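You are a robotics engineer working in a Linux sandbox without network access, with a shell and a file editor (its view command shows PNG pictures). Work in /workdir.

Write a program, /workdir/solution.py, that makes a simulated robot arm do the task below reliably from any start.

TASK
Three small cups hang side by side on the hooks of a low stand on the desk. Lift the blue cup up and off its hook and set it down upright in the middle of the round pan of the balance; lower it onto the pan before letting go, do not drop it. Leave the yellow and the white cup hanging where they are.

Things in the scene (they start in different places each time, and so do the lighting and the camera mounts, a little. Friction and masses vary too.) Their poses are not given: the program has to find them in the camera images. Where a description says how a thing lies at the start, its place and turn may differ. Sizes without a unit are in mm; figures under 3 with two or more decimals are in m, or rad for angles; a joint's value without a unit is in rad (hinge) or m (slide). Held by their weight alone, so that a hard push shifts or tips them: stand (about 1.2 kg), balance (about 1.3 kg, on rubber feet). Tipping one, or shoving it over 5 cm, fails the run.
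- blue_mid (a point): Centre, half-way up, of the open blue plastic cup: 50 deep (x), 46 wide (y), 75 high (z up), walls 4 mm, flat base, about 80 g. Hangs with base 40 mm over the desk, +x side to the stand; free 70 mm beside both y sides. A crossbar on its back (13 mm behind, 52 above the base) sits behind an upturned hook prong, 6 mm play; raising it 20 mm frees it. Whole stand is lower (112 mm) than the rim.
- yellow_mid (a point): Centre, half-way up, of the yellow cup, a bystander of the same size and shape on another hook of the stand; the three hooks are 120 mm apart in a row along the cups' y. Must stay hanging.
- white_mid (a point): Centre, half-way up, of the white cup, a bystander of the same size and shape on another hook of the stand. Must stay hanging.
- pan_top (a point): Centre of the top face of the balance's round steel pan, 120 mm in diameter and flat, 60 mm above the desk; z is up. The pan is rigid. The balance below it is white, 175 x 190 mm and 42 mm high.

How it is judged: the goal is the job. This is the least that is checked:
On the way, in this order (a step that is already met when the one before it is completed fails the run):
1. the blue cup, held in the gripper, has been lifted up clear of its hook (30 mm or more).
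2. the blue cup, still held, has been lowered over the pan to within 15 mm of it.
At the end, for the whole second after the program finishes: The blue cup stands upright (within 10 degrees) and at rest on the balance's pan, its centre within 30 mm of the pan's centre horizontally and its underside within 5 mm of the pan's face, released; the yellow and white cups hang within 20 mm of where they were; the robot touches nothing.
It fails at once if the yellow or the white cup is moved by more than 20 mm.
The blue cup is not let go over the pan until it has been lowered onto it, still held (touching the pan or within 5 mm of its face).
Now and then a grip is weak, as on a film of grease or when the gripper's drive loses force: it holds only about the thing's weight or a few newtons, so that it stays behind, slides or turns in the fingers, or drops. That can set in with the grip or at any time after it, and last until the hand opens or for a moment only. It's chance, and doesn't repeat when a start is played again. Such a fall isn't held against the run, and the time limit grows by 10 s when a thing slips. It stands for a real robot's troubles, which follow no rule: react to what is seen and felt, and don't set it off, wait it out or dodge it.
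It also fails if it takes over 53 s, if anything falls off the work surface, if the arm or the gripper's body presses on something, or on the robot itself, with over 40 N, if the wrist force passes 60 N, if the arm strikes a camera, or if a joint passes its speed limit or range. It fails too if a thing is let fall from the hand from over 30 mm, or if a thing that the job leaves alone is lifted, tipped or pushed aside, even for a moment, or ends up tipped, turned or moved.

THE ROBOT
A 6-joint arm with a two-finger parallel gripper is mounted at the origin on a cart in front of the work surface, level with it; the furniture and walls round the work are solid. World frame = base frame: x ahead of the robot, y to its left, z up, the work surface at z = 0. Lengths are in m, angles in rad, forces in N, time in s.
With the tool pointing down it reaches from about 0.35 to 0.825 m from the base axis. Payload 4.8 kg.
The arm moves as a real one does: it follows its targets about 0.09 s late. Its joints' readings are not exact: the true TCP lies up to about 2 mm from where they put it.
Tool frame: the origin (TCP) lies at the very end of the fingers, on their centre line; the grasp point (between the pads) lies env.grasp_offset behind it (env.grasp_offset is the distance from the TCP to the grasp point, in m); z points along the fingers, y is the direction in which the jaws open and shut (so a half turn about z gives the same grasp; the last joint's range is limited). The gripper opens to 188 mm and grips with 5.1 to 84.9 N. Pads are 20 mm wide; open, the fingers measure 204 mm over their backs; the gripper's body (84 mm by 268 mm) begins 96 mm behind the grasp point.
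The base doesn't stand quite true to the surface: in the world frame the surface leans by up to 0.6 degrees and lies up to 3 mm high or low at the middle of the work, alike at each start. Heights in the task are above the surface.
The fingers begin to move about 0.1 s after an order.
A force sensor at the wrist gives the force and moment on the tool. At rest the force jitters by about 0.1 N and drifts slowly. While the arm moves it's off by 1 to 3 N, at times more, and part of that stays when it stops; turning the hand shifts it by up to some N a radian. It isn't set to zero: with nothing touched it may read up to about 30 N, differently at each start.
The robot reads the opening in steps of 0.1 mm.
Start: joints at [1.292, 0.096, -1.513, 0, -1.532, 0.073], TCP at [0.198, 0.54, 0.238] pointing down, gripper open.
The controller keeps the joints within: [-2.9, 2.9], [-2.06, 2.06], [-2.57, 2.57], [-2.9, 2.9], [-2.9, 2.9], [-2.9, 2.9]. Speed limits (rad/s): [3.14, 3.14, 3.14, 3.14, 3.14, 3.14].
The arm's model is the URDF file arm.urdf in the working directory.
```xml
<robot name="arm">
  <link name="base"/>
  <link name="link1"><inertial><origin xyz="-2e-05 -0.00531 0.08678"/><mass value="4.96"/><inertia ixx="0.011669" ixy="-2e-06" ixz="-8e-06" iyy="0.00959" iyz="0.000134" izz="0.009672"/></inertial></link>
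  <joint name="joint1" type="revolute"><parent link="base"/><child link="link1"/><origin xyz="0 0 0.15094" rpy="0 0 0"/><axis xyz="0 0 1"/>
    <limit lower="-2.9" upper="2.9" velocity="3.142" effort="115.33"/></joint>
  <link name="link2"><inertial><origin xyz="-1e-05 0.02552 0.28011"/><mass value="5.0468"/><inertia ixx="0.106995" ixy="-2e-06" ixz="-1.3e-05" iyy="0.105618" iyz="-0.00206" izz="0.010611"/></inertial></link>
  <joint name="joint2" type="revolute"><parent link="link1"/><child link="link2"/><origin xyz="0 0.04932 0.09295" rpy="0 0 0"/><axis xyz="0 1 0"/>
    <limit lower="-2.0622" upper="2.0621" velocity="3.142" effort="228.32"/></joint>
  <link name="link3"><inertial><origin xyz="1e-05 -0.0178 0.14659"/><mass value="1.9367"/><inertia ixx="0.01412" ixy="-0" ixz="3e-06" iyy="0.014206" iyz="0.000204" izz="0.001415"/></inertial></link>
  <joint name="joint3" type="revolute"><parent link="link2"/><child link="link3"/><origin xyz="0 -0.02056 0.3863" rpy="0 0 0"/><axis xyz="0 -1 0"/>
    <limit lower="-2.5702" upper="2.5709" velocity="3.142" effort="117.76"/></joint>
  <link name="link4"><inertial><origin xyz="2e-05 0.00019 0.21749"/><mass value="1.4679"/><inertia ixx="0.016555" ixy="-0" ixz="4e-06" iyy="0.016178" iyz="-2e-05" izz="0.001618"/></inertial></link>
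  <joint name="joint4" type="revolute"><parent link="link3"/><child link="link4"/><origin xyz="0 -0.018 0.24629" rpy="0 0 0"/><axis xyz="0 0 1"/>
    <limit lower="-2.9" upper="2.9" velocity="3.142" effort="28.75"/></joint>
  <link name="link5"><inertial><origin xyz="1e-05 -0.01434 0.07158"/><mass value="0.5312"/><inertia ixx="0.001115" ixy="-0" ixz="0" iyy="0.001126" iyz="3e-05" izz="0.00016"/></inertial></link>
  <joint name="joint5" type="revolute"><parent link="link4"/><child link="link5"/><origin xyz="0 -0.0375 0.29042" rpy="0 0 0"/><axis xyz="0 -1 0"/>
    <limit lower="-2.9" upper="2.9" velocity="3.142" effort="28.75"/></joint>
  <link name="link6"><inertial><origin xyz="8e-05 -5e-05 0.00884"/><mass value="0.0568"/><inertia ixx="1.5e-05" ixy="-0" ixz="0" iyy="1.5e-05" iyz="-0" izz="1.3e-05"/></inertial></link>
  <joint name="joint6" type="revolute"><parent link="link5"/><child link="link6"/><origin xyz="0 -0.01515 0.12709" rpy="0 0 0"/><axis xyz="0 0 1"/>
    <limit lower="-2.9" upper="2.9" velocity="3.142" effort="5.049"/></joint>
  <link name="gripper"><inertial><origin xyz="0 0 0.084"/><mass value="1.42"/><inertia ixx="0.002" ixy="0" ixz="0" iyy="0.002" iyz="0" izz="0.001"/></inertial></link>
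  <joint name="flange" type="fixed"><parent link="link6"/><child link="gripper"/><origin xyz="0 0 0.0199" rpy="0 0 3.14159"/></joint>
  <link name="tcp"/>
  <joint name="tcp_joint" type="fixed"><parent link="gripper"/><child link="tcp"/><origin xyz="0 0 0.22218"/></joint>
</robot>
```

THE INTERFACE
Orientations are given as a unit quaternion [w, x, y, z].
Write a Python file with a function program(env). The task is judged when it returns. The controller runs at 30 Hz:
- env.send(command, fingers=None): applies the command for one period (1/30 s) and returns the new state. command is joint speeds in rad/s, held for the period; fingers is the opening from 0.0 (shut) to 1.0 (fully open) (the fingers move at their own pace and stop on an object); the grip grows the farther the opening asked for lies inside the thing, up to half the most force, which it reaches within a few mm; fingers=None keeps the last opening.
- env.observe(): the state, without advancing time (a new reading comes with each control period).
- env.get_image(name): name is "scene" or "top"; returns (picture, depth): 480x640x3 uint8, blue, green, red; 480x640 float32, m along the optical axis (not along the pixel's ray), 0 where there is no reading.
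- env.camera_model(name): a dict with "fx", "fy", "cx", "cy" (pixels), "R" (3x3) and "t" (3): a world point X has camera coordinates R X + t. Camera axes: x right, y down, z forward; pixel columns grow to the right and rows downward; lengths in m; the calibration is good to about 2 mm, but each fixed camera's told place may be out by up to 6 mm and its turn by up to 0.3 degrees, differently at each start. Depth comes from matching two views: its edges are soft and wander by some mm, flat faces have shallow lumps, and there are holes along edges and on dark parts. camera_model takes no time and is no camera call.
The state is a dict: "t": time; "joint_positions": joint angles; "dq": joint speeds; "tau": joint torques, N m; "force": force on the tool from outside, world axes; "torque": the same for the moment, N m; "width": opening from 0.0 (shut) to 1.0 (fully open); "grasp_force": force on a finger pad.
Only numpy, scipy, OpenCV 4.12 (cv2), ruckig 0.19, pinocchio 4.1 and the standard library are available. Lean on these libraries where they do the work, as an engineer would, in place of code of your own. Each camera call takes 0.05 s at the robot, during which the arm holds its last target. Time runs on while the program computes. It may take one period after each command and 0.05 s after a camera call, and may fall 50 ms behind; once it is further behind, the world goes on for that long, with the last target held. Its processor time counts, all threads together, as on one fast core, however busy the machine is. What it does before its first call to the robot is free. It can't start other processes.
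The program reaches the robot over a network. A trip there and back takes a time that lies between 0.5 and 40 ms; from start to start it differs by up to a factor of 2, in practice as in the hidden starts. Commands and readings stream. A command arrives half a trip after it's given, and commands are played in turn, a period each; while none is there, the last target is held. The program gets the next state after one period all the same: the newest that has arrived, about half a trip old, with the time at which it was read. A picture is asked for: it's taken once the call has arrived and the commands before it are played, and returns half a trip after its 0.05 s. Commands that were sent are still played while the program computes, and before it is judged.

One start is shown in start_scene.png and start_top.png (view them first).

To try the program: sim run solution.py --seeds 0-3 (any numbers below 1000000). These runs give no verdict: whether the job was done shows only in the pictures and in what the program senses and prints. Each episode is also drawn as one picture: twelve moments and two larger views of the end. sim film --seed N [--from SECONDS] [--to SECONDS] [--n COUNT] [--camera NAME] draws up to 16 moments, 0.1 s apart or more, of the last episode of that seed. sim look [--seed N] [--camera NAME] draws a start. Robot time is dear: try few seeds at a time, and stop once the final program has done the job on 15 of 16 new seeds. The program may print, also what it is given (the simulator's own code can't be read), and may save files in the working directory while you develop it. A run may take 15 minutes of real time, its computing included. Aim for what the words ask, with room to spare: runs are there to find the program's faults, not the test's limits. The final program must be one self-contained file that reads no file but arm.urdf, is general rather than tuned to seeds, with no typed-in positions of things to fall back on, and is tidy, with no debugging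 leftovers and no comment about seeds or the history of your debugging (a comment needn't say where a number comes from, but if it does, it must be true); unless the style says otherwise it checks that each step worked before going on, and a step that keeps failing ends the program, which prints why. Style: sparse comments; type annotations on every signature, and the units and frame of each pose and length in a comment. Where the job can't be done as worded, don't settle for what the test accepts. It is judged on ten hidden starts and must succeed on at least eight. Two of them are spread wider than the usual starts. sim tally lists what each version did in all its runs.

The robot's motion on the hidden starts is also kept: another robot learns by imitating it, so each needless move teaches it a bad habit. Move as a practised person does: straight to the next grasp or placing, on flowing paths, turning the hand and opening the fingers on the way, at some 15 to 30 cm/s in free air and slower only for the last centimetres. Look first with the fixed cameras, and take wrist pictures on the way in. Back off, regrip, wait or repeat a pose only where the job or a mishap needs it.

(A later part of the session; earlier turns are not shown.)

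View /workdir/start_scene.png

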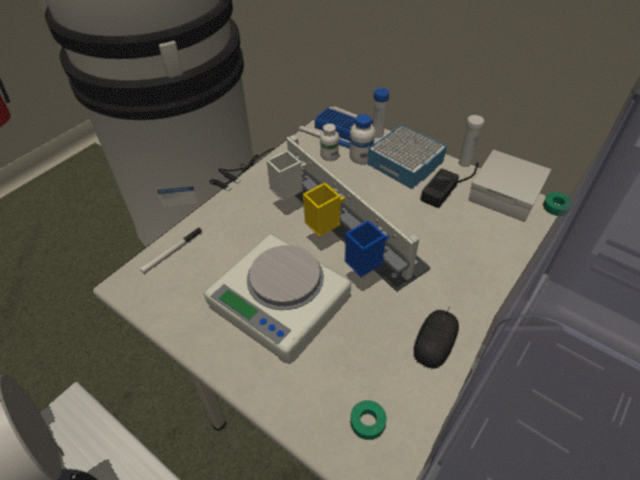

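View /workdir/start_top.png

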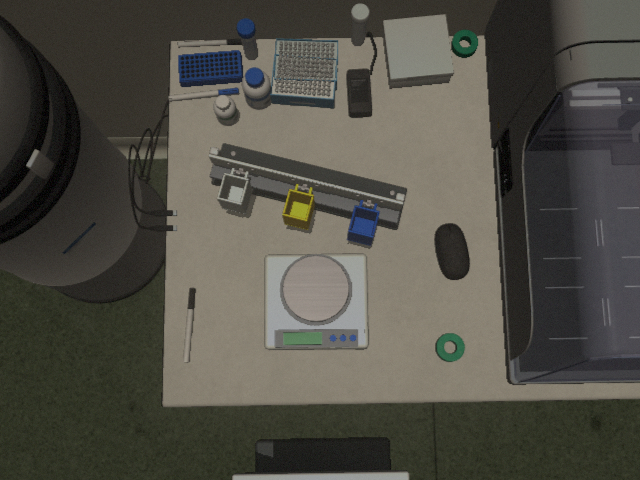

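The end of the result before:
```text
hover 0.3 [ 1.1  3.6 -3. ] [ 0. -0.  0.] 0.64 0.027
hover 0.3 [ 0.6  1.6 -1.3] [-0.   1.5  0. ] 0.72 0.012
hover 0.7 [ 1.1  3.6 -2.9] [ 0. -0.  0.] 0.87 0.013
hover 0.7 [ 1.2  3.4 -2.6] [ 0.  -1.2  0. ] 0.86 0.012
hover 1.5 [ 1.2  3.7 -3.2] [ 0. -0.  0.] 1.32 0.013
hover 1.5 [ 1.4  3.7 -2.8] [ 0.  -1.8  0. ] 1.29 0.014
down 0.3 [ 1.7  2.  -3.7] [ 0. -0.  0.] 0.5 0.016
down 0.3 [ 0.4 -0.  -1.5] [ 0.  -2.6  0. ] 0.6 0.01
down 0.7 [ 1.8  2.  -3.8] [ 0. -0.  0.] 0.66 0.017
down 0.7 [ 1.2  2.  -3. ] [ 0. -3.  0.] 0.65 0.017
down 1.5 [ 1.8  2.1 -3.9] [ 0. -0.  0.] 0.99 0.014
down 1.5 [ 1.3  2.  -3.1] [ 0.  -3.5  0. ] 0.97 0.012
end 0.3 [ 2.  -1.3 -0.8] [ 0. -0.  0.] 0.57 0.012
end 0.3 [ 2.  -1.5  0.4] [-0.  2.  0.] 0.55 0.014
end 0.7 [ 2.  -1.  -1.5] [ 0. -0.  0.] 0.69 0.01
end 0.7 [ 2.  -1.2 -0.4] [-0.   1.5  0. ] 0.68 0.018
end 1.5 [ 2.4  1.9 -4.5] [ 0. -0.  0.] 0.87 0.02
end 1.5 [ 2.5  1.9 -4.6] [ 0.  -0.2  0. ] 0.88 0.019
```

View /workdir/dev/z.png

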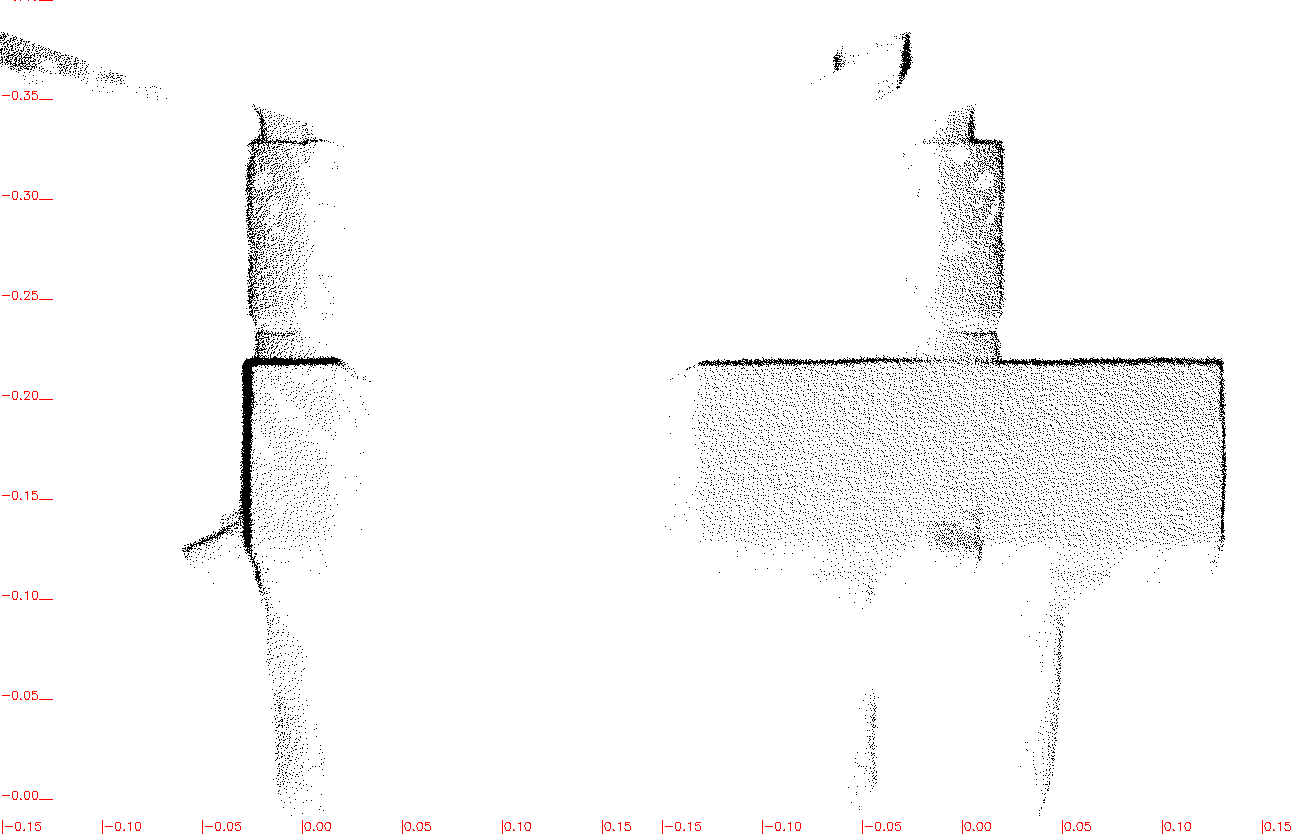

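```bash
cd /workdir; cat > solution.py <<'E'
"""Take the blue cup off its hook and stand it on the balance's pan.

Lengths are in m, angles in rad, forces in N. Poses are in the world (base) frame unless noted.
Cup frame: origin at the cup's centre, z to the rim, x to the crossbar.
Tool frame: origin at the TCP, z along the fingers, y along the jaws' travel.
"""
from collections import deque
from dataclasses import dataclass
from itertools import product
from typing import Any, Callable, Iterator, Optional

import cv2
import numpy as np
import pinocchio as pin
import ruckig
from scipy.optimize import least_squares
from scipy.spatial import cKDTree

Array = np.ndarray
Colour = tuple[tuple[int, int, int], tuple[int, int, int]]  # HSV bounds
Box = tuple[Array, Array]  # centre and half sizes, m

DT = 1 / 30  # s
UP = np.array([0.0, 0.0, 1.0])
SIGNS = np.array(list(product((-1.0, 1.0), repeat=3)))

CUP_HALF = np.array([0.025, 0.023, 0.0375])  # m, cup frame
CUP_WALL = 0.004  # m
BAR_CENTRE = np.array([0.033, 0.0, 0.0145])  # m, cup frame: the crossbar with its two lugs
BAR_HALF = np.array([0.008, 0.014, 0.004])  # m, cup frame
CUP_CORNERS = np.vstack([SIGNS * CUP_HALF, BAR_CENTRE + SIGNS[4:] * BAR_HALF])  # m, cup frame
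HANG_HEIGHT = 0.040 + CUP_HALF[2]  # m, a hanging cup's centre over the desk
HOOK_PITCH = 0.120  # m
PAN_RADIUS, PAN_HEIGHT, BALANCE_HEIGHT = 0.060, 0.060, 0.042  # m, heights over the desk
BLUE: Colour = ((102, 75, 20), (120, 255, 255))
YELLOW: Colour = ((16, 130, 40), (36, 255, 255))

MAX_OPENING = 0.188  # m
HAND_BODY: Box = (np.array([0.0, 0.0, -0.165]), np.array([0.042, 0.134, 0.058]))  # tool frame
HAND_BRACKET: Box = (np.array([-0.045, 0.0, -0.13]), np.array([0.02, 0.02, 0.025]))  # tool frame
FINGER_HALF = np.array([0.010, 0.004, 0.054])  # m, tool frame
ARM_LAG = 0.10  # s, from a command to its showing in the readings

LIFT = 0.075  # m, frees the crossbar even if the cup has slid to the fingertips
HOVER = 0.050  # m, the cup's base over the pan before it is lowered
ATTEMPTS = 4


class Failure(Exception):
    """The job cannot go on."""


class Mishap(Exception):
    """A step went wrong; the cup has to be found and taken again."""


# ---------------------------------------------------------------- geometry

def unit(v: Array) -> Array:
    return v / np.linalg.norm(v)


def turn(angle: float) -> Array:
    """Rotation by angle (rad) about z."""
    return pin.exp3(angle * UP)


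def angle_between(a: Array, b: Array) -> float:
    return float(np.arctan2(np.linalg.norm(np.cross(a, b)), a @ b))


def aligning(a: Array, b: Array) -> Array:
    """The least rotation that takes direction a to direction b."""
    return pin.Quaternion.FromTwoVectors(np.array(a), np.array(b)).matrix()


def shifted(pose: pin.SE3, shift: Array) -> pin.SE3:
    """pose moved by shift (m, world)."""
    return pin.SE3(pose.rotation, pose.translation + shift)


def to_local(pose: pin.SE3, points: Array) -> Array:
    """World points (m) in the frame of pose."""
    return (points - pose.translation) @ pose.rotation


def to_world(pose: pin.SE3, points: Array) -> Array:
    """Points (m) of the frame of pose in the world."""
    return points @ pose.rotation.T + pose.translation


def box_distance(points: Array, half: Array) -> Array:
    """Signed distance (m) of points to a box centred in their frame."""
    d = np.abs(points) - half
    return np.linalg.norm(np.maximum(d, 0), axis=1) + np.minimum(d.max(axis=1), 0)


def cup_distance(points: Array) -> Array:
    """Signed distance (m) of points (cup frame) to the cup's surface."""
    hollow = box_distance(points - (CUP_WALL + 0.05) * UP, CUP_HALF + [-CUP_WALL, -CUP_WALL, 0.05])
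    body = np.maximum(box_distance(points, CUP_HALF), -hollow)
    return np.minimum(body, box_distance(points - BAR_CENTRE, BAR_HALF))


# ---------------------------------------------------------------- perception

class Camera:
    """A fixed camera and its last picture."""

    def __init__(self, env: Any, name: str) -> None:
        model = env.camera_model(name)
        self.env, self.name = env, name
        self.focal = np.array([model["fx"], model["fy"]])  # px
        self.centre = np.array([model["cx"], model["cy"]])  # px
        self.pose = pin.SE3(np.array(model["R"]), np.array(model["t"])).inverse()  # m, camera in world
        self.hsv = self.depth = np.empty(0)

    def shoot(self) -> None:
        picture, self.depth = self.env.get_image(self.name)
        self.hsv = cv2.cvtColor(picture, cv2.COLOR_BGR2HSV)

    def points(self, rows: Array, cols: Array) -> Array:
        """World points (m) of pixels."""
        rays = np.c_[(np.c_[cols, rows] - self.centre) / self.focal, np.ones(len(rows))]
        return to_world(self.pose, rays * self.depth[rows, cols, None])

    def project(self, points: Array) -> Array:
        """Pixels (column, row) of world points (m)."""
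        local = to_local(self.pose, points)
        return local[:, :2] / local[:, 2:] * self.focal + self.centre

    def cloud(self, step: int) -> Array:
        """World points (m) of every step-th pixel, without the smeared ones at depth edges."""
        jump = cv2.morphologyEx(self.depth, cv2.MORPH_GRADIENT, np.ones((3, 3), np.uint8))
        rows, cols = np.nonzero(((self.depth > 0) & (jump < 0.025))[::step, ::step])
        return self.points(rows * step, cols * step)

    def coloured(self, colour: Colour) -> tuple[Array, Array]:
        """Pixels (row, column) of a colour and their world points (m)."""
        pixels = np.argwhere((cv2.inRange(self.hsv, *colour) > 0) & (self.depth > 0))
        return pixels, self.points(*pixels.T)


class Sighting:
    """What one camera shows of a cup near a point (m, world), leaving out the points in ignore."""

    DIRECTIONS = np.array([[np.cos(a), np.sin(a)] for a in np.arange(24) * np.pi / 12]).T

    def __init__(self, camera: Camera, colour: Colour, near: Array, ignore: Optional[cKDTree] = None) -> None:
        pixels, points = camera.coloured(colour)
        keep = np.linalg.norm(points - near, axis=1) < 0.085
        if ignore is not None:
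            keep[keep] = np.isinf(ignore.query(points[keep], distance_upper_bound=0.008)[0])
        mask = np.zeros(camera.depth.shape, np.uint8)
        mask[tuple(pixels[keep].T)] = 255
        mask = cv2.dilate(mask, np.ones((5, 5), np.uint8)) & cv2.inRange(camera.hsv, *colour)
        _, labels, stats, _ = cv2.connectedComponentsWithStats(mask)
        mask[(stats[:, cv2.CC_STAT_AREA] < 40)[labels]] = 0
        inner = np.argwhere((cv2.erode(mask, np.ones((3, 3), np.uint8)) > 0) & (camera.depth > 0))
        self.camera = camera
        self.seen = len(inner) >= 100
        if self.seen:
            self.points = camera.points(*inner[::len(inner) // 100].T)  # m, world
            self.outline = (np.argwhere(mask)[:, ::-1] @ self.DIRECTIONS).max(axis=0)  # px, support function
            self.pixel = np.linalg.norm(near - camera.pose.translation) / camera.focal[0]  # m per px

    def misfit(self, cup: pin.SE3, whole: bool) -> Array:
        """Depth and outline residuals (m). Unless the whole cup is in view, a short outline counts less."""
        model = (self.camera.project(to_world(cup, CUP_CORNERS)) @ self.DIRECTIONS).max(axis=0)
        excess = (self.outline - model) * self.pixel
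        return np.r_[0.5 * cup_distance(to_local(cup, self.points)), np.where(whole | (excess > 0), 1.5, 0.4) * excess]


def fit_cup(sightings: list[Sighting], guess: pin.SE3, free: list[int], whole: bool,
            steps: int = 20) -> tuple[pin.SE3, float]:
    """The cup's pose and mean misfit (m). free picks from the cup frame's (x, y, z, rx, ry, rz)."""
    def pose(x: Array) -> pin.SE3:
        twist = np.zeros(6)
        twist[free] = x
        return guess * pin.SE3(pin.exp3(twist[3:] / 0.04), twist[:3])

    fit = least_squares(lambda x: np.concatenate([s.misfit(pose(x), whole) for s in sightings]),
                        np.zeros(len(free)), loss="soft_l1", f_scale=0.001, x_scale=0.005,
                        ftol=1e-3, gtol=None, max_nfev=steps)
    return pose(fit.x), float(np.abs(fit.fun).mean())


def fit_desk(points: Array) -> tuple[Array, Array]:
    """A point (m, world) of the desk's plane, and its normal."""
    points = points[(np.abs(points[:, 2]) < 0.02) & (points[:, 0] > 0.25)]
    if len(points) < 300:
        raise Failure("the desk is not in view")
    terms = np.c_[points[:, :2], np.ones(len(points))]
    keep = np.ones(len(points), bool)
    for band in (0.008, 0.006, 0.005, 0.005):
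        plane = np.linalg.lstsq(terms[keep], points[keep, 2], rcond=None)[0]
        keep = np.abs(terms @ plane - points[:, 2]) < band
    return points[keep].mean(axis=0), unit(np.r_[-plane[:2], 1.0])


def level_cameras(cameras: list[Camera]) -> pin.SE3:
    """Tilt and raise the cameras' poses so that both see the desk in their mean plane; returns its frame."""
    planes = [fit_desk(camera.cloud(5)) for camera in cameras]
    origin, normal = np.mean(planes, axis=0)
    for camera, (point, tilted) in zip(cameras, planes):
        level, place = aligning(tilted, normal), camera.pose.translation
        rise = (origin - place - level @ (point - place)) @ normal
        camera.pose = pin.SE3(level @ camera.pose.rotation, place + rise * normal)
    return pin.SE3(aligning(UP, normal), origin)


def hanging_patches(camera: Camera, colour: Colour, desk: pin.SE3) -> list[Array]:
    """Centres (m, world) of the patches of a colour with the height and size of a hanging cup."""
    _, labels, stats, _ = cv2.connectedComponentsWithStats(cv2.inRange(camera.hsv, *colour))
    found = []
    for label in 1 + np.flatnonzero(stats[1:, cv2.CC_STAT_AREA] > 300):
        points = camera.points(*np.nonzero((labels == label) & (camera.depth > 0)))
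        if len(points) > 150:
            low, high = np.percentile(to_local(desk, points), (10, 90), axis=0)
            size = high[:2] - low[:2]
            if 0.085 < high[2] < 0.13 and 0.028 < size.min() and size.max() < 0.075:
                found.append(to_world(desk, np.r_[low[:2] + size / 2, HANG_HEIGHT]))
    return found


def find_hanging_cup(cameras: list[Camera], desk: pin.SE3) -> pin.SE3:
    """The blue cup's pose on its hook. Shifts the cameras' poses so that both see it at their mean."""
    def pitch_error(pair: tuple[Array, Array]) -> float:
        return float(np.abs(np.linalg.norm(pair[0] - pair[1]) - HOOK_PITCH * np.array([1, 2])).min())

    top = cameras[0]
    pairs = product(hanging_patches(top, BLUE, desk), hanging_patches(top, YELLOW, desk))
    pair = min(pairs, key=pitch_error, default=None)
    if pair is None or pitch_error(pair) > 0.025:
        raise Failure("no blue cup is seen hanging in a row with the yellow one")

    # The crossbars point to the side of the row where the stand's rail is.
    row = desk.rotation.T @ (pair[0] - pair[1])
    facing = desk.rotation @ turn(np.arctan2(-row[0], row[1]))
    near = to_local(pin.SE3(facing, np.mean(pair, axis=0)), top.cloud(2))
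    rail = near[(box_distance(near - 0.02 * UP, np.array([0.08, 0.12, 0.025])) < 0) & (np.abs(near[:, 0]) > 0.035)]
    if np.sign(rail[:, 0]).sum() < 0:
        facing = facing @ turn(np.pi)

    def centre(camera: Camera, colour: Colour, guess: Array) -> Array:
        sighting = Sighting(camera, colour, guess)
        if not sighting.seen:
            raise Failure(f"a cup is hidden from the {camera.name} camera")
        return fit_cup([sighting], pin.SE3(facing, guess), [0, 1], whole=True)[0].translation.copy()

    blues = [centre(camera, BLUE, pair[0]) for camera in cameras]
    row = facing.T @ (blues[0] - centre(top, YELLOW, pair[1]))
    blue = np.mean(blues, axis=0)
    for camera, seen in zip(cameras, blues):
        camera.pose = shifted(camera.pose, blue - seen)
    return pin.SE3(facing @ turn(-np.arctan(row[0] / row[1])), blue)


def find_pan(camera: Camera, desk: pin.SE3) -> Array:
    """Centre of the pan's face (m, world): a disc at the pan's height amid a ring at the balance's."""
    cell = 0.004  # m
    points = to_local(desk, camera.cloud(1))
    points = points[(points[:, 2] > 0.03) & (points[:, 2] < 0.07)]
    corner = points[:, :2].min(axis=0)
    cells = ((points[:, :2] - corner) / cell).astype(int)
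    high = points[:, 2] > (PAN_HEIGHT + BALANCE_HEIGHT) / 2
    layers = np.zeros((2, *(cells.max(axis=0) + 1)), np.float32)
    layers[high.astype(int), cells[:, 0], cells[:, 1]] = 1
    radius = np.hypot(*np.mgrid[-21:22, -21:22]) * cell
    disc, ring = radius < PAN_RADIUS, (radius > PAN_RADIUS + 0.004) & (radius < PAN_RADIUS + 0.024)
    score = (cv2.filter2D(layers[1], -1, disc / disc.sum(), borderType=cv2.BORDER_CONSTANT)
             * cv2.filter2D(layers[0], -1, ring / ring.sum(), borderType=cv2.BORDER_CONSTANT))
    if score.max() < 0.3:
        raise Failure("the balance's pan is not in view")
    centre = corner + (np.array(np.unravel_index(score.argmax(), score.shape)) + 0.5) * cell
    face = points[high, :2]
    for _ in range(4):
        centre = face[np.linalg.norm(face - centre, axis=1) < PAN_RADIUS + 0.006].mean(axis=0)
    return to_world(desk, np.r_[centre, PAN_HEIGHT])


class Scene:
    """What the fixed cameras show. All in the world frame, m."""

    def __init__(self, env: Any) -> None:
        self.side = Camera(env, "scene")
        self.cameras = [Camera(env, "top"), self.side]
        for camera in self.cameras:
            camera.shoot()
        self.desk = level_cameras(self.cameras)
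        self.up = self.desk.rotation[:, 2].copy()
        self.hook = find_hanging_cup(self.cameras, self.desk)
        self.pan = find_pan(self.cameras[0], self.desk)

        def off_cup(points: Array) -> Array:
            return points[box_distance(to_local(self.hook, points), CUP_HALF) > 0.02]

        points = np.vstack([camera.cloud(3) for camera in self.cameras])
        points = off_cup(points[(self.height(points) > 0.012) & (points[:, 0] > 0.25) & (points[:, 0] < 1.1)])
        voxels = np.floor(points / 0.01).astype(np.int64) @ [1 << 24, 1 << 12, 1]
        points = points[np.unique(voxels, return_index=True)[1]]
        self.obstacles = cKDTree(np.vstack([points, self.side.pose.translation + 0.05 * SIGNS]))
        self.other_blue = cKDTree(off_cup(np.vstack([camera.coloured(BLUE)[1] for camera in self.cameras])))

    def height(self, points: Array) -> Array:
        """Height (m) of world points over the desk."""
        return (points - self.desk.translation) @ self.up

    def gap(self, cup: pin.SE3) -> float:
        """Height (m) of the cup's lowest corner over the pan's face."""
        return float(self.height(to_world(cup, CUP_CORNERS)).min()) - PAN_HEIGHT

    def on_hook(self, cup: pin.SE3) -> bool:
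        offset = self.hook.inverse() * cup
        return bool(np.linalg.norm(offset.translation) < 0.015 and np.linalg.norm(pin.log3(offset.rotation)) < 0.25)

    def check_cup(self, expected: pin.SE3, pivot: int) -> Optional[pin.SE3]:
        """The cup's pose in a new side picture, if it is near expected, turned at most about its axis pivot."""
        self.side.shoot()
        sighting = Sighting(self.side, BLUE, expected.translation, self.other_blue)
        if not sighting.seen:
            return None
        free = [0, 1, 2, 3 + pivot]
        best = fit_cup([sighting], expected, free, whole=False)
        if best[1] > 0.001:
            for angle, drop in product((0.0, -0.5, 0.5), (0.01, 0.035)):
                guess = shifted(expected, -drop * UP) * pin.SE3(pin.exp3(angle * np.eye(3)[pivot]), np.zeros(3))
                best = min(best, fit_cup([sighting], guess, free, whole=False), key=lambda fit: fit[1])
        return best[0] if best[1] < 0.002 else None

    def search_cup(self, whole: bool) -> Optional[pin.SE3]:
        """The cup's pose wherever it has come to rest, from new pictures of both cameras."""
        for camera in self.cameras:
            camera.shoot()
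        points = np.vstack([camera.coloured(BLUE)[1] for camera in self.cameras])
        points = points[np.abs(self.height(points) - 0.07) < 0.08]
        points = points[np.isinf(self.other_blue.query(points, distance_upper_bound=0.01)[0])][::4]
        if len(points) < 40:
            return None
        crowd = cKDTree(points).query_ball_point(points, 0.04, return_length=True)
        points = points[np.linalg.norm(points - points[crowd.argmax()], axis=1) < 0.07]
        middle = np.percentile(points, (3, 97), axis=0).mean(axis=0)
        sightings = [s for s in (Sighting(c, BLUE, middle, self.other_blue) for c in self.cameras) if s.seen]
        if not sightings:
            return None
        if np.linalg.norm(middle - self.hook.translation) < 0.03:
            cup, misfit = fit_cup(sightings, self.hook, [0, 1], whole)
            if misfit < 0.0015 and self.on_hook(cup):
                return cup
        heading = np.radians(cv2.minAreaRect(points[:, :2].astype(np.float32))[2])
        tips = [pin.exp3(np.pi / 2 * np.array(a, float))
                for a in ((0, 0, 0), (1, 0, 0), (-1, 0, 0), (0, 1, 0), (0, -1, 0), (2, 0, 0))]
        guesses = [pin.SE3(turn(heading + k * np.pi / 2) @ tip, middle) for k in range(4) for tip in tips]
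        free = list(range(6))
        rough = sorted((fit_cup(sightings, guess, free, whole, steps=6) for guess in guesses), key=lambda fit: fit[1])
        cup, misfit = min((fit_cup(sightings, guess, free, whole) for guess, _ in rough[:6]), key=lambda fit: fit[1])
        return cup if misfit < (0.003 if whole else 0.0012) else None


# ---------------------------------------------------------------- motion

@dataclass
class Leg:
    """A straight move of the tool; the next leg sets in when blend is left of this one."""
    pose: pin.SE3  # m, tool in world
    speed: float = 0.28  # m/s
    blend: float = 0.0  # m


def progress(length: float, speed: float) -> Array:
    """Distance covered (m) after each period of a jerk-limited move from rest to rest."""
    move, profile = ruckig.InputParameter(1), ruckig.Trajectory(1)
    move.target_position = [length]
    move.max_velocity, move.max_acceleration, move.max_jerk = [speed], [0.8], [5.0]
    ruckig.Ruckig(1).calculate(move, profile)
    times = np.minimum(np.arange(DT, profile.duration + DT, DT), profile.duration)
    return np.array([profile.at_time(t)[0][0] for t in times])


def tool_path(start: pin.SE3, legs: list[Leg]) -> list[pin.SE3]:
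    """Tool poses, one a period. The legs overlap in time, which rounds the corners."""
    parts, begin, previous = [], 0, start
    for leg in legs:
        shift = leg.pose.translation - previous.translation
        spin = pin.log3(leg.pose.rotation @ previous.rotation.T)
        length = max(np.linalg.norm(shift), 0.2 * np.linalg.norm(spin), 1e-5)
        covered = progress(length, leg.speed)
        parts.append((begin, covered / length, shift, spin))
        begin += int(np.searchsorted(covered, length - leg.blend - 1e-9)) + 1
        previous = leg.pose
    path = []
    for tick in range(max(first + len(share) for first, share, _, _ in parts)):
        rotation, place = start.rotation, start.translation
        for first, share, shift, spin in parts:
            if tick >= first:
                done = share[min(tick - first, len(share) - 1)]
                rotation, place = pin.exp3(done * spin) @ rotation, place + done * shift
        path.append(pin.SE3(rotation, place))
    return path


class Arm:
    """Kinematics, and the streaming of tool poses as joint speeds."""

    def __init__(self, env: Any, model: pin.Model) -> None:
        self.env, self.model, self.data = env, model, model.createData()
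        self.tcp = model.getFrameId("tcp")
        self.state = env.observe()
        self.joints = np.array(self.state["joint_positions"])  # rad, the controller's target
        self.goal = self.forward(self.joints)  # m, tool in world: the pose last asked for
        self.trail = deque([self.goal.translation.copy()] * 6, maxlen=6)  # m, world: recent goals
        self.trim = np.zeros(3)  # m, world: offsets the arm's standing tracking error
        self.forces = deque([np.array(self.state["force"])] * 3, maxlen=3)  # N, world

    def forward(self, joints: Array) -> pin.SE3:
        pin.framesForwardKinematics(self.model, self.data, joints)
        return self.data.oMf[self.tcp].copy()

    def inverse(self, pose: pin.SE3, joints: Array) -> Array:
        """Joint angles for a tool pose near the one at joints."""
        for _ in range(3):
            now = self.forward(joints)
            error = np.r_[pose.translation - now.translation, pin.log3(pose.rotation @ now.rotation.T)]
            jac = pin.computeFrameJacobian(self.model, self.data, joints, self.tcp, pin.LOCAL_WORLD_ALIGNED)
            joints = joints + jac.T @ np.linalg.solve(jac @ jac.T + 1e-5 * np.eye(6), error)
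        return joints

    def spine(self, joints: Array) -> Array:
        """Points (m, world) along the arm: three of the base and upper arm, then elbow to wrist."""
        self.forward(joints)
        base, shoulder, elbow, fore, wrist, flange = (self.data.oMi[i].translation for i in range(1, 7))
        return np.array([base, shoulder, (shoulder + elbow) / 2, elbow, fore, (fore + wrist) / 2, wrist, flange])

    @property
    def tool(self) -> pin.SE3:
        """The measured tool pose (m, world)."""
        return self.forward(np.array(self.state["joint_positions"]))

    @property
    def opening(self) -> float:
        """Between the pads, m."""
        return self.state["width"] * MAX_OPENING

    @property
    def force(self) -> Array:
        """Wrist force (N, world) without single spikes; its zero is arbitrary."""
        return np.median(self.forces, axis=0)

    def step(self, pose: pin.SE3, opening: Optional[float] = None, free: bool = False) -> None:
        """Go to pose in one period (more if a joint would be too fast). free: nothing is being touched."""
        if free:
            late = round(ARM_LAG / DT)
            error = self.trail[-late] - self.tool.translation
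            travel = self.trail[-1] - self.trail[0]
            if np.linalg.norm(travel) > 0.002:  # along the path the error is mostly lag
                error = error - unit(travel) * (unit(travel) @ error)
            self.trim = np.clip(self.trim + 2.5 * DT * error, -0.008, 0.008)
        change = self.inverse(shifted(pose, self.trim), self.joints) - self.joints
        periods = int(np.abs(change).max() / (2.2 * DT)) + 1
        for _ in range(periods):
            self.state = self.env.send(change / (periods * DT), None if opening is None else opening / MAX_OPENING)
            self.forces.append(np.array(self.state["force"]))
            self.trail.append(pose.translation.copy())
        self.joints, self.goal = self.joints + change, pose

    def move(self, legs: list[Leg], opening: Optional[float] = None, free: bool = True,
             stop: Optional[Callable[[], bool]] = None) -> bool:
        """Follow legs; returns True if stop cut the move short."""
        for pose in tool_path(self.goal, legs):
            stride = pin.log6(self.goal.inverse() * pose).vector
            self.step(pose, opening, free)
            if stop is not None and stop():
                if np.linalg.norm(stride) > 0.001:
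                    for share in (0.6, 0.3, 0.1):
                        self.step(self.goal * pin.exp6(share * stride))
                return True
        return False

    def pushed(self, limit: float) -> Callable[[], bool]:
        """A test for the wrist force having changed from now by over limit (N)."""
        zero = self.force
        return lambda: bool(np.linalg.norm(self.force - zero) > limit)

    def relax(self) -> None:
        """Give up the part of the last move that a contact has blocked."""
        self.move([Leg(pin.SE3(self.goal.rotation, self.tool.translation), 0.1)], free=False)


# ---------------------------------------------------------------- planning

@dataclass
class Grasp:
    tool: pin.SE3  # m, tool in the cup frame
    axis: int  # the cup's axis along which the jaws close
    width: float  # m, between the pads when shut
    opening: float  # m, between the pads on the way in
    cost: float


def grasps(offset: float) -> Iterator[Grasp]:
    """Ways to hold the cup; offset (m) is from the TCP back to the grasp point."""
    def make(axis: int, lean: float, point: Array, width: float, opening: float, cost: float) -> Iterator[Grasp]:
        for jaw in (np.eye(3)[axis], -np.eye(3)[axis]):
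            along = pin.exp3(lean * np.eye(3)[axis]) @ -UP
            rotation = np.column_stack([np.cross(jaw, along), jaw, along])
            yield Grasp(pin.SE3(rotation, point + offset * along), axis, width, opening, cost + abs(lean))

    for lean, opening in product(np.radians([0, -20, 20, -45, 45, -60, 60]), (0.09, 0.066)):
        yield from make(1, lean, 0.004 * UP, 2 * CUP_HALF[1], opening, 0.0 if opening > 0.08 else 0.3)
    for lean, opening in product(np.radians([-60, 60, -75, 75]), (0.09, 0.07)):  # passes below the crossbar
        yield from make(0, lean, -0.015 * UP, 2 * CUP_HALF[0], opening, 0.3 if opening > 0.08 else 0.6)
    yield from make(0, 0.0, np.array([CUP_WALL / 2 - CUP_HALF[0], 0, 0.012]), CUP_WALL, 0.032, 1.0)  # by the wall


@dataclass
class Plan:
    grasp: Grasp
    reach: list[Leg]
    carry: list[Leg]  # ends with the cup upright, HOVER above the pan


class Planner:
    """Picks the plainest grasp and paths that the arm can follow clear of what the cameras saw."""

    def __init__(self, arm: Arm, scene: Scene) -> None:
        self.arm, self.scene = arm, scene
        self.grasps = list(grasps(arm.env.grasp_offset))

    def hits(self, pose: pin.SE3, boxes: list[Box], margin: float, above: float = 0.0) -> bool:
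        """Whether boxes (frame of pose) come within margin (m) of the desk or of things over above (m) high."""
        for centre, half in boxes:
            if self.scene.height(to_world(pose, centre + SIGNS * half)).min() < margin:
                return True
            near = self.scene.obstacles.query_ball_point(to_world(pose, centre), np.linalg.norm(half) + margin)
            points = self.scene.obstacles.data[near]
            points = points[self.scene.height(points) > above]
            if np.sum(box_distance(to_local(pose, points) - centre, half) < margin) >= 2:
                return True
        return False

    def hand_hits(self, tool: pin.SE3, opening: float) -> bool:
        y = opening / 2 + FINGER_HALF[1]
        fingers = [(np.array([0, side * y, -FINGER_HALF[2]]), FINGER_HALF) for side in (-1, 1)]
        return self.hits(tool, fingers, 0.003) or self.hits(tool, [HAND_BODY, HAND_BRACKET], 0.012)

    def follow(self, path: list[pin.SE3], joints: Array, opening: float) -> Optional[Array]:
        """The joint angles at the end of path, or None if the arm cannot follow it safely."""
        for tool in path[::4] + path[-1:]:
            before, joints = joints, self.arm.inverse(tool, joints)
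            if (np.abs(joints - before).max() > 0.5 or abs(joints[4]) > 2.2
                    or np.any(np.abs(joints) > self.arm.model.upperPositionLimit - 0.08)
                    or np.linalg.norm(self.arm.forward(joints).translation - tool.translation) > 0.001):
                return None
            spine = self.arm.spine(joints)
            if (np.isfinite(self.scene.obstacles.query(spine[3:], distance_upper_bound=0.07)[0]).any()
                    or self.scene.height(spine[3:]).min() < 0.08
                    or np.linalg.norm(spine[:3, None] - spine[-2:], axis=2).min() < 0.2
                    or box_distance(to_local(tool, spine[:3]) - HAND_BODY[0], HAND_BODY[1]).min() < 0.12
                    or self.hand_hits(tool, opening)):
                return None
        return joints

    def reach(self, grip: pin.SE3, grasp: Grasp) -> Optional[tuple[list[Leg], Array]]:
        """Legs from here to the tool pose grip, and the joint angles there."""
        start = self.arm.goal
        before = shifted(grip, -0.11 * grip.rotation[:, 2])
        routes = [[Leg(before, blend=0.06)]]
        routes += [[Leg(shifted(before, rise * UP), blend=0.1), Leg(before, 0.2, 0.04)] for rise in (0.06, 0.12)]
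        if np.linalg.norm(np.cross(start.translation - grip.translation, grip.rotation[:, 2])) < 0.04:
            height = (grip.translation - start.translation) @ grip.rotation[:, 2]
            routes.insert(0, [Leg(shifted(grip, -max(height, 0.07) * grip.rotation[:, 2]), blend=0.003)])
        for route in routes:
            legs = route + [Leg(grip, 0.18)]
            joints = self.follow(tool_path(start, legs), self.arm.joints, grasp.opening)
            if joints is not None:
                return legs, joints
        return None

    def carry(self, cup: pin.SE3, grasp: Grasp, joints: Array) -> Optional[list[Leg]]:
        """Legs that take the cup from its pose to above the pan: low and direct if there is room."""
        scene, grip = self.scene, cup * grasp.tool
        upright = aligning(cup.rotation[:, 2], scene.up) @ cup.rotation
        lift = LIFT if scene.on_hook(cup) else max(HOVER - scene.gap(cup), 0.02)
        away = -scene.hook.rotation[:, 0]
        low_cup = [(np.array([0.008, 0, -0.02]), CUP_HALF + [0.008, 0, 0.02])]  # cup frame, with room to slide
        for spin in np.radians([0, 30, -30, 60, -60, 90, -90, 120, -120, 150, -150, 180]):
            rest = pin.SE3(turn(spin) @ upright, scene.pan + CUP_HALF[2] * scene.up) * grasp.tool
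            hover = shifted(rest, HOVER * UP)
            if self.hand_hits(rest, grasp.opening):
                continue
            for rise, out in ((0, 0), (0, 0.04), (0, 0.07), (0, 0.10), (0.07, 0)):  # m
                raised = shifted(grip, (lift + rise) * UP)
                legs = [Leg(raised, 0.2, 0.02)]
                if out:
                    legs.append(Leg(shifted(raised, out * away), 0.22, 0.65 * out))
                if rise:
                    legs.append(Leg(shifted(hover, rise * UP), blend=0.04))
                legs.append(Leg(hover, 0.25))
                path = tool_path(grip, legs)
                cups = [tool * grasp.tool.inverse() for tool in path[::2]]
                if any(self.hits(c, low_cup, 0.015, above=PAN_HEIGHT + 0.015) for c in cups
                       if np.linalg.norm((c.translation - cup.translation)[:2]) > 0.035):
                    continue
                if self.follow(path + tool_path(hover, [Leg(rest)]), joints, grasp.width) is not None:
                    return legs
                if rise == 0 and not scene.on_hook(cup) and out:
                    continue
        return None

    def plan(self, cup: pin.SE3) -> Plan:
        def tilt(grasp: Grasp) -> float:
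            return angle_between(cup.rotation @ grasp.tool.rotation[:, 2], -UP)

        def cost(grasp: Grasp) -> float:
            spin = pin.log3(cup.rotation @ grasp.tool.rotation @ self.arm.goal.rotation.T)
            return grasp.cost + 1.2 * tilt(grasp) + 0.05 * float(np.linalg.norm(spin))

        for grasp in sorted((g for g in self.grasps if tilt(g) < np.radians(55)), key=cost):
            grip = cup * grasp.tool
            reach = None if self.hand_hits(grip, grasp.opening) else self.reach(grip, grasp)
            carry = reach and self.carry(cup, grasp, reach[1])
            if carry:
                return Plan(grasp, reach[0], carry)
        raise Failure("the hand has no clear way to take the cup as it lies and stand it on the pan")


# ---------------------------------------------------------------- the job

class Job:
    def __init__(self, env: Any, model: pin.Model) -> None:
        self.scene = Scene(env)
        self.arm = Arm(env, model)
        self.planner = Planner(self.arm, self.scene)
        self.home = self.arm.goal.copy()  # m, tool in world: out of both cameras' way

    def lost(self, grasp: Grasp) -> bool:
        return self.arm.opening < max(grasp.width - 0.008, grasp.width / 2)

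    def take(self, plan: Plan) -> None:
        """Reach for the cup and shut the jaws, yielding along them if the cup is off centre."""
        arm, grasp = self.arm, plan.grasp
        if arm.move(plan.reach, grasp.opening, stop=arm.pushed(15.0)):
            arm.relax()
            self.release(grasp)
            raise Mishap("the hand met something on its way to the cup")
        jaw, zero = arm.goal.rotation[:, 1].copy(), arm.force
        openings = deque(maxlen=3)
        for tick in range(45):
            push = (arm.force - zero) @ jaw
            excess = push - np.clip(push, -2.0, 2.0)
            order = grasp.opening - 0.12 * DT * (tick + 1)
            arm.step(shifted(arm.goal, np.clip(0.0012 * excess, -0.02, 0.02) * DT * jaw),
                     order if order > grasp.width - 0.004 else 0.0, free=tick < 5)
            openings.append(arm.opening)
            if order < grasp.width - 0.012 and np.ptp(openings) < 0.0004 and abs(excess) < 1.0:
                break
        if self.lost(grasp) or arm.opening > grasp.width + 0.008 or arm.state["grasp_force"] < 10.0:
            reason = f"no firm grip ({arm.opening * 1000:.0f} mm, {arm.state['grasp_force']:.0f} N)"
            self.release(grasp)
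            raise Mishap(reason)

    def carry(self, plan: Plan) -> None:
        arm = self.arm
        plan.carry[0].pose = shifted(plan.carry[0].pose, arm.goal.translation - plan.reach[-1].pose.translation)
        snagged = arm.pushed(14.0)
        if arm.move(plan.carry, stop=lambda: self.lost(plan.grasp) or snagged()):
            if self.lost(plan.grasp):
                raise Mishap("the cup slipped out of the fingers")
            arm.relax()
            legs = [Leg(shifted(arm.goal, 0.04 * UP), 0.08, 0.01), Leg(plan.carry[-1].pose, 0.15)]
            if arm.move(legs, stop=arm.pushed(14.0)):
                arm.relax()
                raise Failure("the cup keeps catching on something")

    def held_cup(self, grasp: Grasp, hold: pin.SE3) -> tuple[pin.SE3, Optional[pin.SE3]]:
        """The cup's pose in the tool frame (m), changed from hold if it has slipped, and its pose as seen."""
        seen = self.scene.check_cup(self.arm.goal * hold, grasp.axis)
        if self.lost(grasp):
            raise Mishap("the cup slipped out of the fingers")
        if seen is not None:
            slip = (self.arm.goal * hold).inverse() * seen
            turned = np.linalg.norm(pin.log3(slip.rotation)) > np.radians(8)
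            if turned or abs(slip.translation[2]) > 0.006 or np.linalg.norm(slip.translation) > 0.012:
                print("the cup has shifted in the fingers")
                hold = hold * pin.SE3(slip.rotation if turned else np.eye(3), slip.translation)
        return hold, seen

    def lower(self, grasp: Grasp) -> None:
        """Lower the cup until it is felt or seen to stand upright on the pan."""
        arm, scene = self.arm, self.scene
        hold, seen = self.held_cup(grasp, grasp.tool.inverse())
        for _ in range(3):
            cup = arm.goal * hold
            righting = aligning(cup.rotation[:, 2], scene.up)
            rest = pin.SE3(righting @ cup.rotation, scene.pan + CUP_HALF[2] * scene.up) * hold.inverse()
            legs = [Leg(shifted(rest, (0.006 if seen is not None else 0.02) * UP), 0.15, 0.0005)]
            if np.linalg.norm(pin.log3(righting)) > 0.05:
                legs.insert(0, Leg(shifted(rest, 0.025 * UP), 0.15, 0.01))
                if self.planner.follow(tool_path(arm.goal, legs), arm.joints, grasp.width) is None:
                    # The hand cannot turn that far: lay the cup down as it is, to take it afresh.
                    rest = shifted(arm.goal, -scene.gap(cup) * UP)
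                    legs = [Leg(shifted(rest, 0.006 * UP), 0.15, 0.0005)]
            legs.append(Leg(shifted(rest, -0.007 * UP), 0.015))
            touched = self.descend(legs, grasp)
            early = (arm.tool.translation - rest.translation)[2]
            if touched and early < 0.005:
                return
            hold, seen = self.held_cup(grasp, hold)
            if seen is None:
                if touched:
                    return
            elif angle_between(seen.rotation[:, 2], UP) < np.radians(10):
                if touched or scene.gap(seen) < 0.001:
                    return
                hold = arm.goal.inverse() * seen
        raise Failure("the cup does not come to stand on the pan")

    def descend(self, legs: list[Leg], grasp: Grasp) -> bool:
        """Follow legs down until the pan is felt; the force limit tightens once the hand is slow."""
        arm = self.arm
        zero, limit = arm.force[2], 5.0

        def touched() -> bool:
            nonlocal limit
            if np.linalg.norm(arm.trail[-1] - arm.trail[0]) < 0.005 and arm.goal.translation[2] < slow:
                limit = 2.5
            return arm.force[2] - zero > limit

        slow = legs[-2].pose.translation[2]  # m, world
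        stopped = arm.move(legs, free=False, stop=lambda: self.lost(grasp) or touched())
        if not stopped:
            for _ in range(4):
                arm.step(arm.goal)
        if self.lost(grasp):
            raise Mishap("the cup slipped out of the fingers")
        if stopped or touched():
            if (arm.tool.translation - arm.goal.translation)[2] > 0.005:
                arm.relax()
            return True
        return False

    def release(self, grasp: Grasp) -> None:
        """Open the jaws and draw the fingers back off the cup."""
        arm = self.arm
        for _ in range(30):
            arm.step(arm.goal, grasp.opening)
            if arm.opening > grasp.width + 0.6 * (grasp.opening - grasp.width):
                arm.move([Leg(shifted(arm.goal, -0.08 * arm.goal.rotation[:, 2]), 0.2)], free=False)
                return
        raise Failure("the fingers do not open")

    def check_placed(self, grasp: Grasp, expected: pin.SE3) -> None:
        cup = self.scene.check_cup(expected, grasp.axis)
        if (cup is None or not self.stands(cup)) and not self.stands(self.find_again(grasp)):
            raise Mishap("the cup is not standing in the middle of the pan")

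    def stands(self, cup: pin.SE3) -> bool:
        off_centre = np.linalg.norm((cup.translation - self.scene.pan)[:2])
        return bool(angle_between(cup.rotation[:, 2], UP) < np.radians(15) and off_centre < 0.018
                    and abs(self.scene.gap(cup)) < 0.01)

    def find_again(self, grasp: Grasp) -> pin.SE3:
        """The cup's pose after a mishap; the hand draws aside only if it hides too much."""
        arm, scene = self.arm, self.scene
        rise = PAN_HEIGHT + 2 * CUP_HALF[2] + 0.02 - scene.height(arm.goal.translation)
        arm.move([Leg(shifted(arm.goal, max(rise, 0.0) * UP), 0.2)])
        for _ in range(30):
            arm.step(arm.goal, 0.09)
            if abs(arm.opening - 0.09) < 0.02:
                break
        cup = scene.search_cup(whole=False)
        if cup is not None and angle_between(cup.rotation[:, 2], UP) < np.radians(10):
            return cup
        aside = pin.SE3(aligning(arm.goal.rotation[:, 2], -UP) @ arm.goal.rotation,
                        0.35 * arm.goal.translation + 0.65 * self.home.translation)
        arm.move([Leg(shifted(arm.goal, 0.04 * UP), blend=0.03), Leg(aside)])
        for _ in range(2):
            cup = scene.search_cup(whole=True)
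            if cup is not None:
                return cup
        raise Failure("the cup cannot be found again")

    def run(self) -> None:
        cup = self.scene.hook
        for attempt in range(1, ATTEMPTS + 1):
            plan = self.planner.plan(cup)
            try:
                self.take(plan)
                self.carry(plan)
                self.lower(plan.grasp)
                placed = self.arm.goal * plan.grasp.tool.inverse()
                self.release(plan.grasp)
                self.check_placed(plan.grasp, placed)
                return
            except Mishap as mishap:
                print(f"attempt {attempt}: {mishap}")
            if attempt < ATTEMPTS:
                cup = self.find_again(plan.grasp)
        raise Failure(f"no success in {ATTEMPTS} attempts")


def program(env: Any) -> None:
    cv2.setNumThreads(1)
    model = pin.buildModelFromUrdf("arm.urdf")
    try:
        Job(env, model).run()
        print("done: the blue cup stands on the pan")
    except Failure as failure:
        print(f"stopped: {failure}")
E
cat > dev/t3.py <<'E'
import sys,glob,pickle,time;sys.path.insert(0,'.')
from solution import *
class Env:
    grasp_offset=.0115
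    def __init__(s,d): s.d=d
    def camera_model(s,n): return s.d[n+'_m']
    def get_image(s,n): return s.d[n][0]
    def observe(s): return dict(joint_positions=np.array([1.292, 0.096, -1.513, 0, -1.532, 0.073]),force=np.zeros(3))
model=pin.buildModelFromUrdf("arm.urdf");cv2.setNumThreads(1)
if __name__=="__main__":
  for f in sorted(glob.glob('dev/cap_*.pkl')):
    e=Env(pickle.load(open(f,'rb')));t=time.process_time()
    j=Job(e,model);t1=time.process_time();p=j.planner.plan(j.scene.hook);t2=time.process_time()
    print(round(t1-t,2),round(t2-t1,2),j.scene.obstacles.n,j.scene.hook.translation.round(3),j.scene.pan.round(3),p.grasp.axis,p.grasp.opening,p.grasp.cost,len(p.reach),[l.pose.translation.round(3) for l in p.carry])
    c=j.scene.search_cup(True);print('  ',c is not None and ((c.translation-j.scene.hook.translation)*1e3).round(1))
E
OMP_NUM_THREADS=1 python3 dev/t3.py
```

```text
0.23 0.04 10694 [0.56  0.042 0.08 ] [0.433 0.065 0.063] 1 0.09 0.0 2 [array([0.56 , 0.042, 0.147]), array([0.434, 0.065, 0.143])]
   [-0. -0. -0.]
0.17 0.06 10590 [ 0.643 -0.163  0.074] [0.489 0.038 0.058] 1 0.09 0.0 2 [array([ 0.643, -0.163,  0.142]), array([ 0.573, -0.17 ,  0.142]), array([0.489, 0.038, 0.138])]
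   [-0. -0.  0.]
0.18 0.04 10355 [0.644 0.055 0.074] [ 0.517 -0.03   0.057] 1 0.09 0.0 2 [array([0.644, 0.055, 0.141]), array([ 0.518, -0.03 ,  0.137])]
   [-0. -0.  0.]
0.17 0.02 10881 [0.657 0.083 0.079] [0.463 0.036 0.062] 1 0.09 0.0 2 [array([0.657, 0.083, 0.147]), array([0.463, 0.036, 0.142])]
   [0. 0. 0.]
0.13 0.02 11515 [0.535 0.044 0.075] [0.42  0.093 0.058] 1 0.09 0.0 2 [array([0.535, 0.044, 0.142]), array([0.42 , 0.093, 0.138])]
   [ 0.  0. -0.]
0.13 0.02 10464 [ 0.568 -0.121  0.073] [0.423 0.025 0.057] 1 0.09 0.0 2 [array([ 0.568, -0.121,  0.141]), array([0.424, 0.025, 0.137])]
   [-0.  0.  0.]
```

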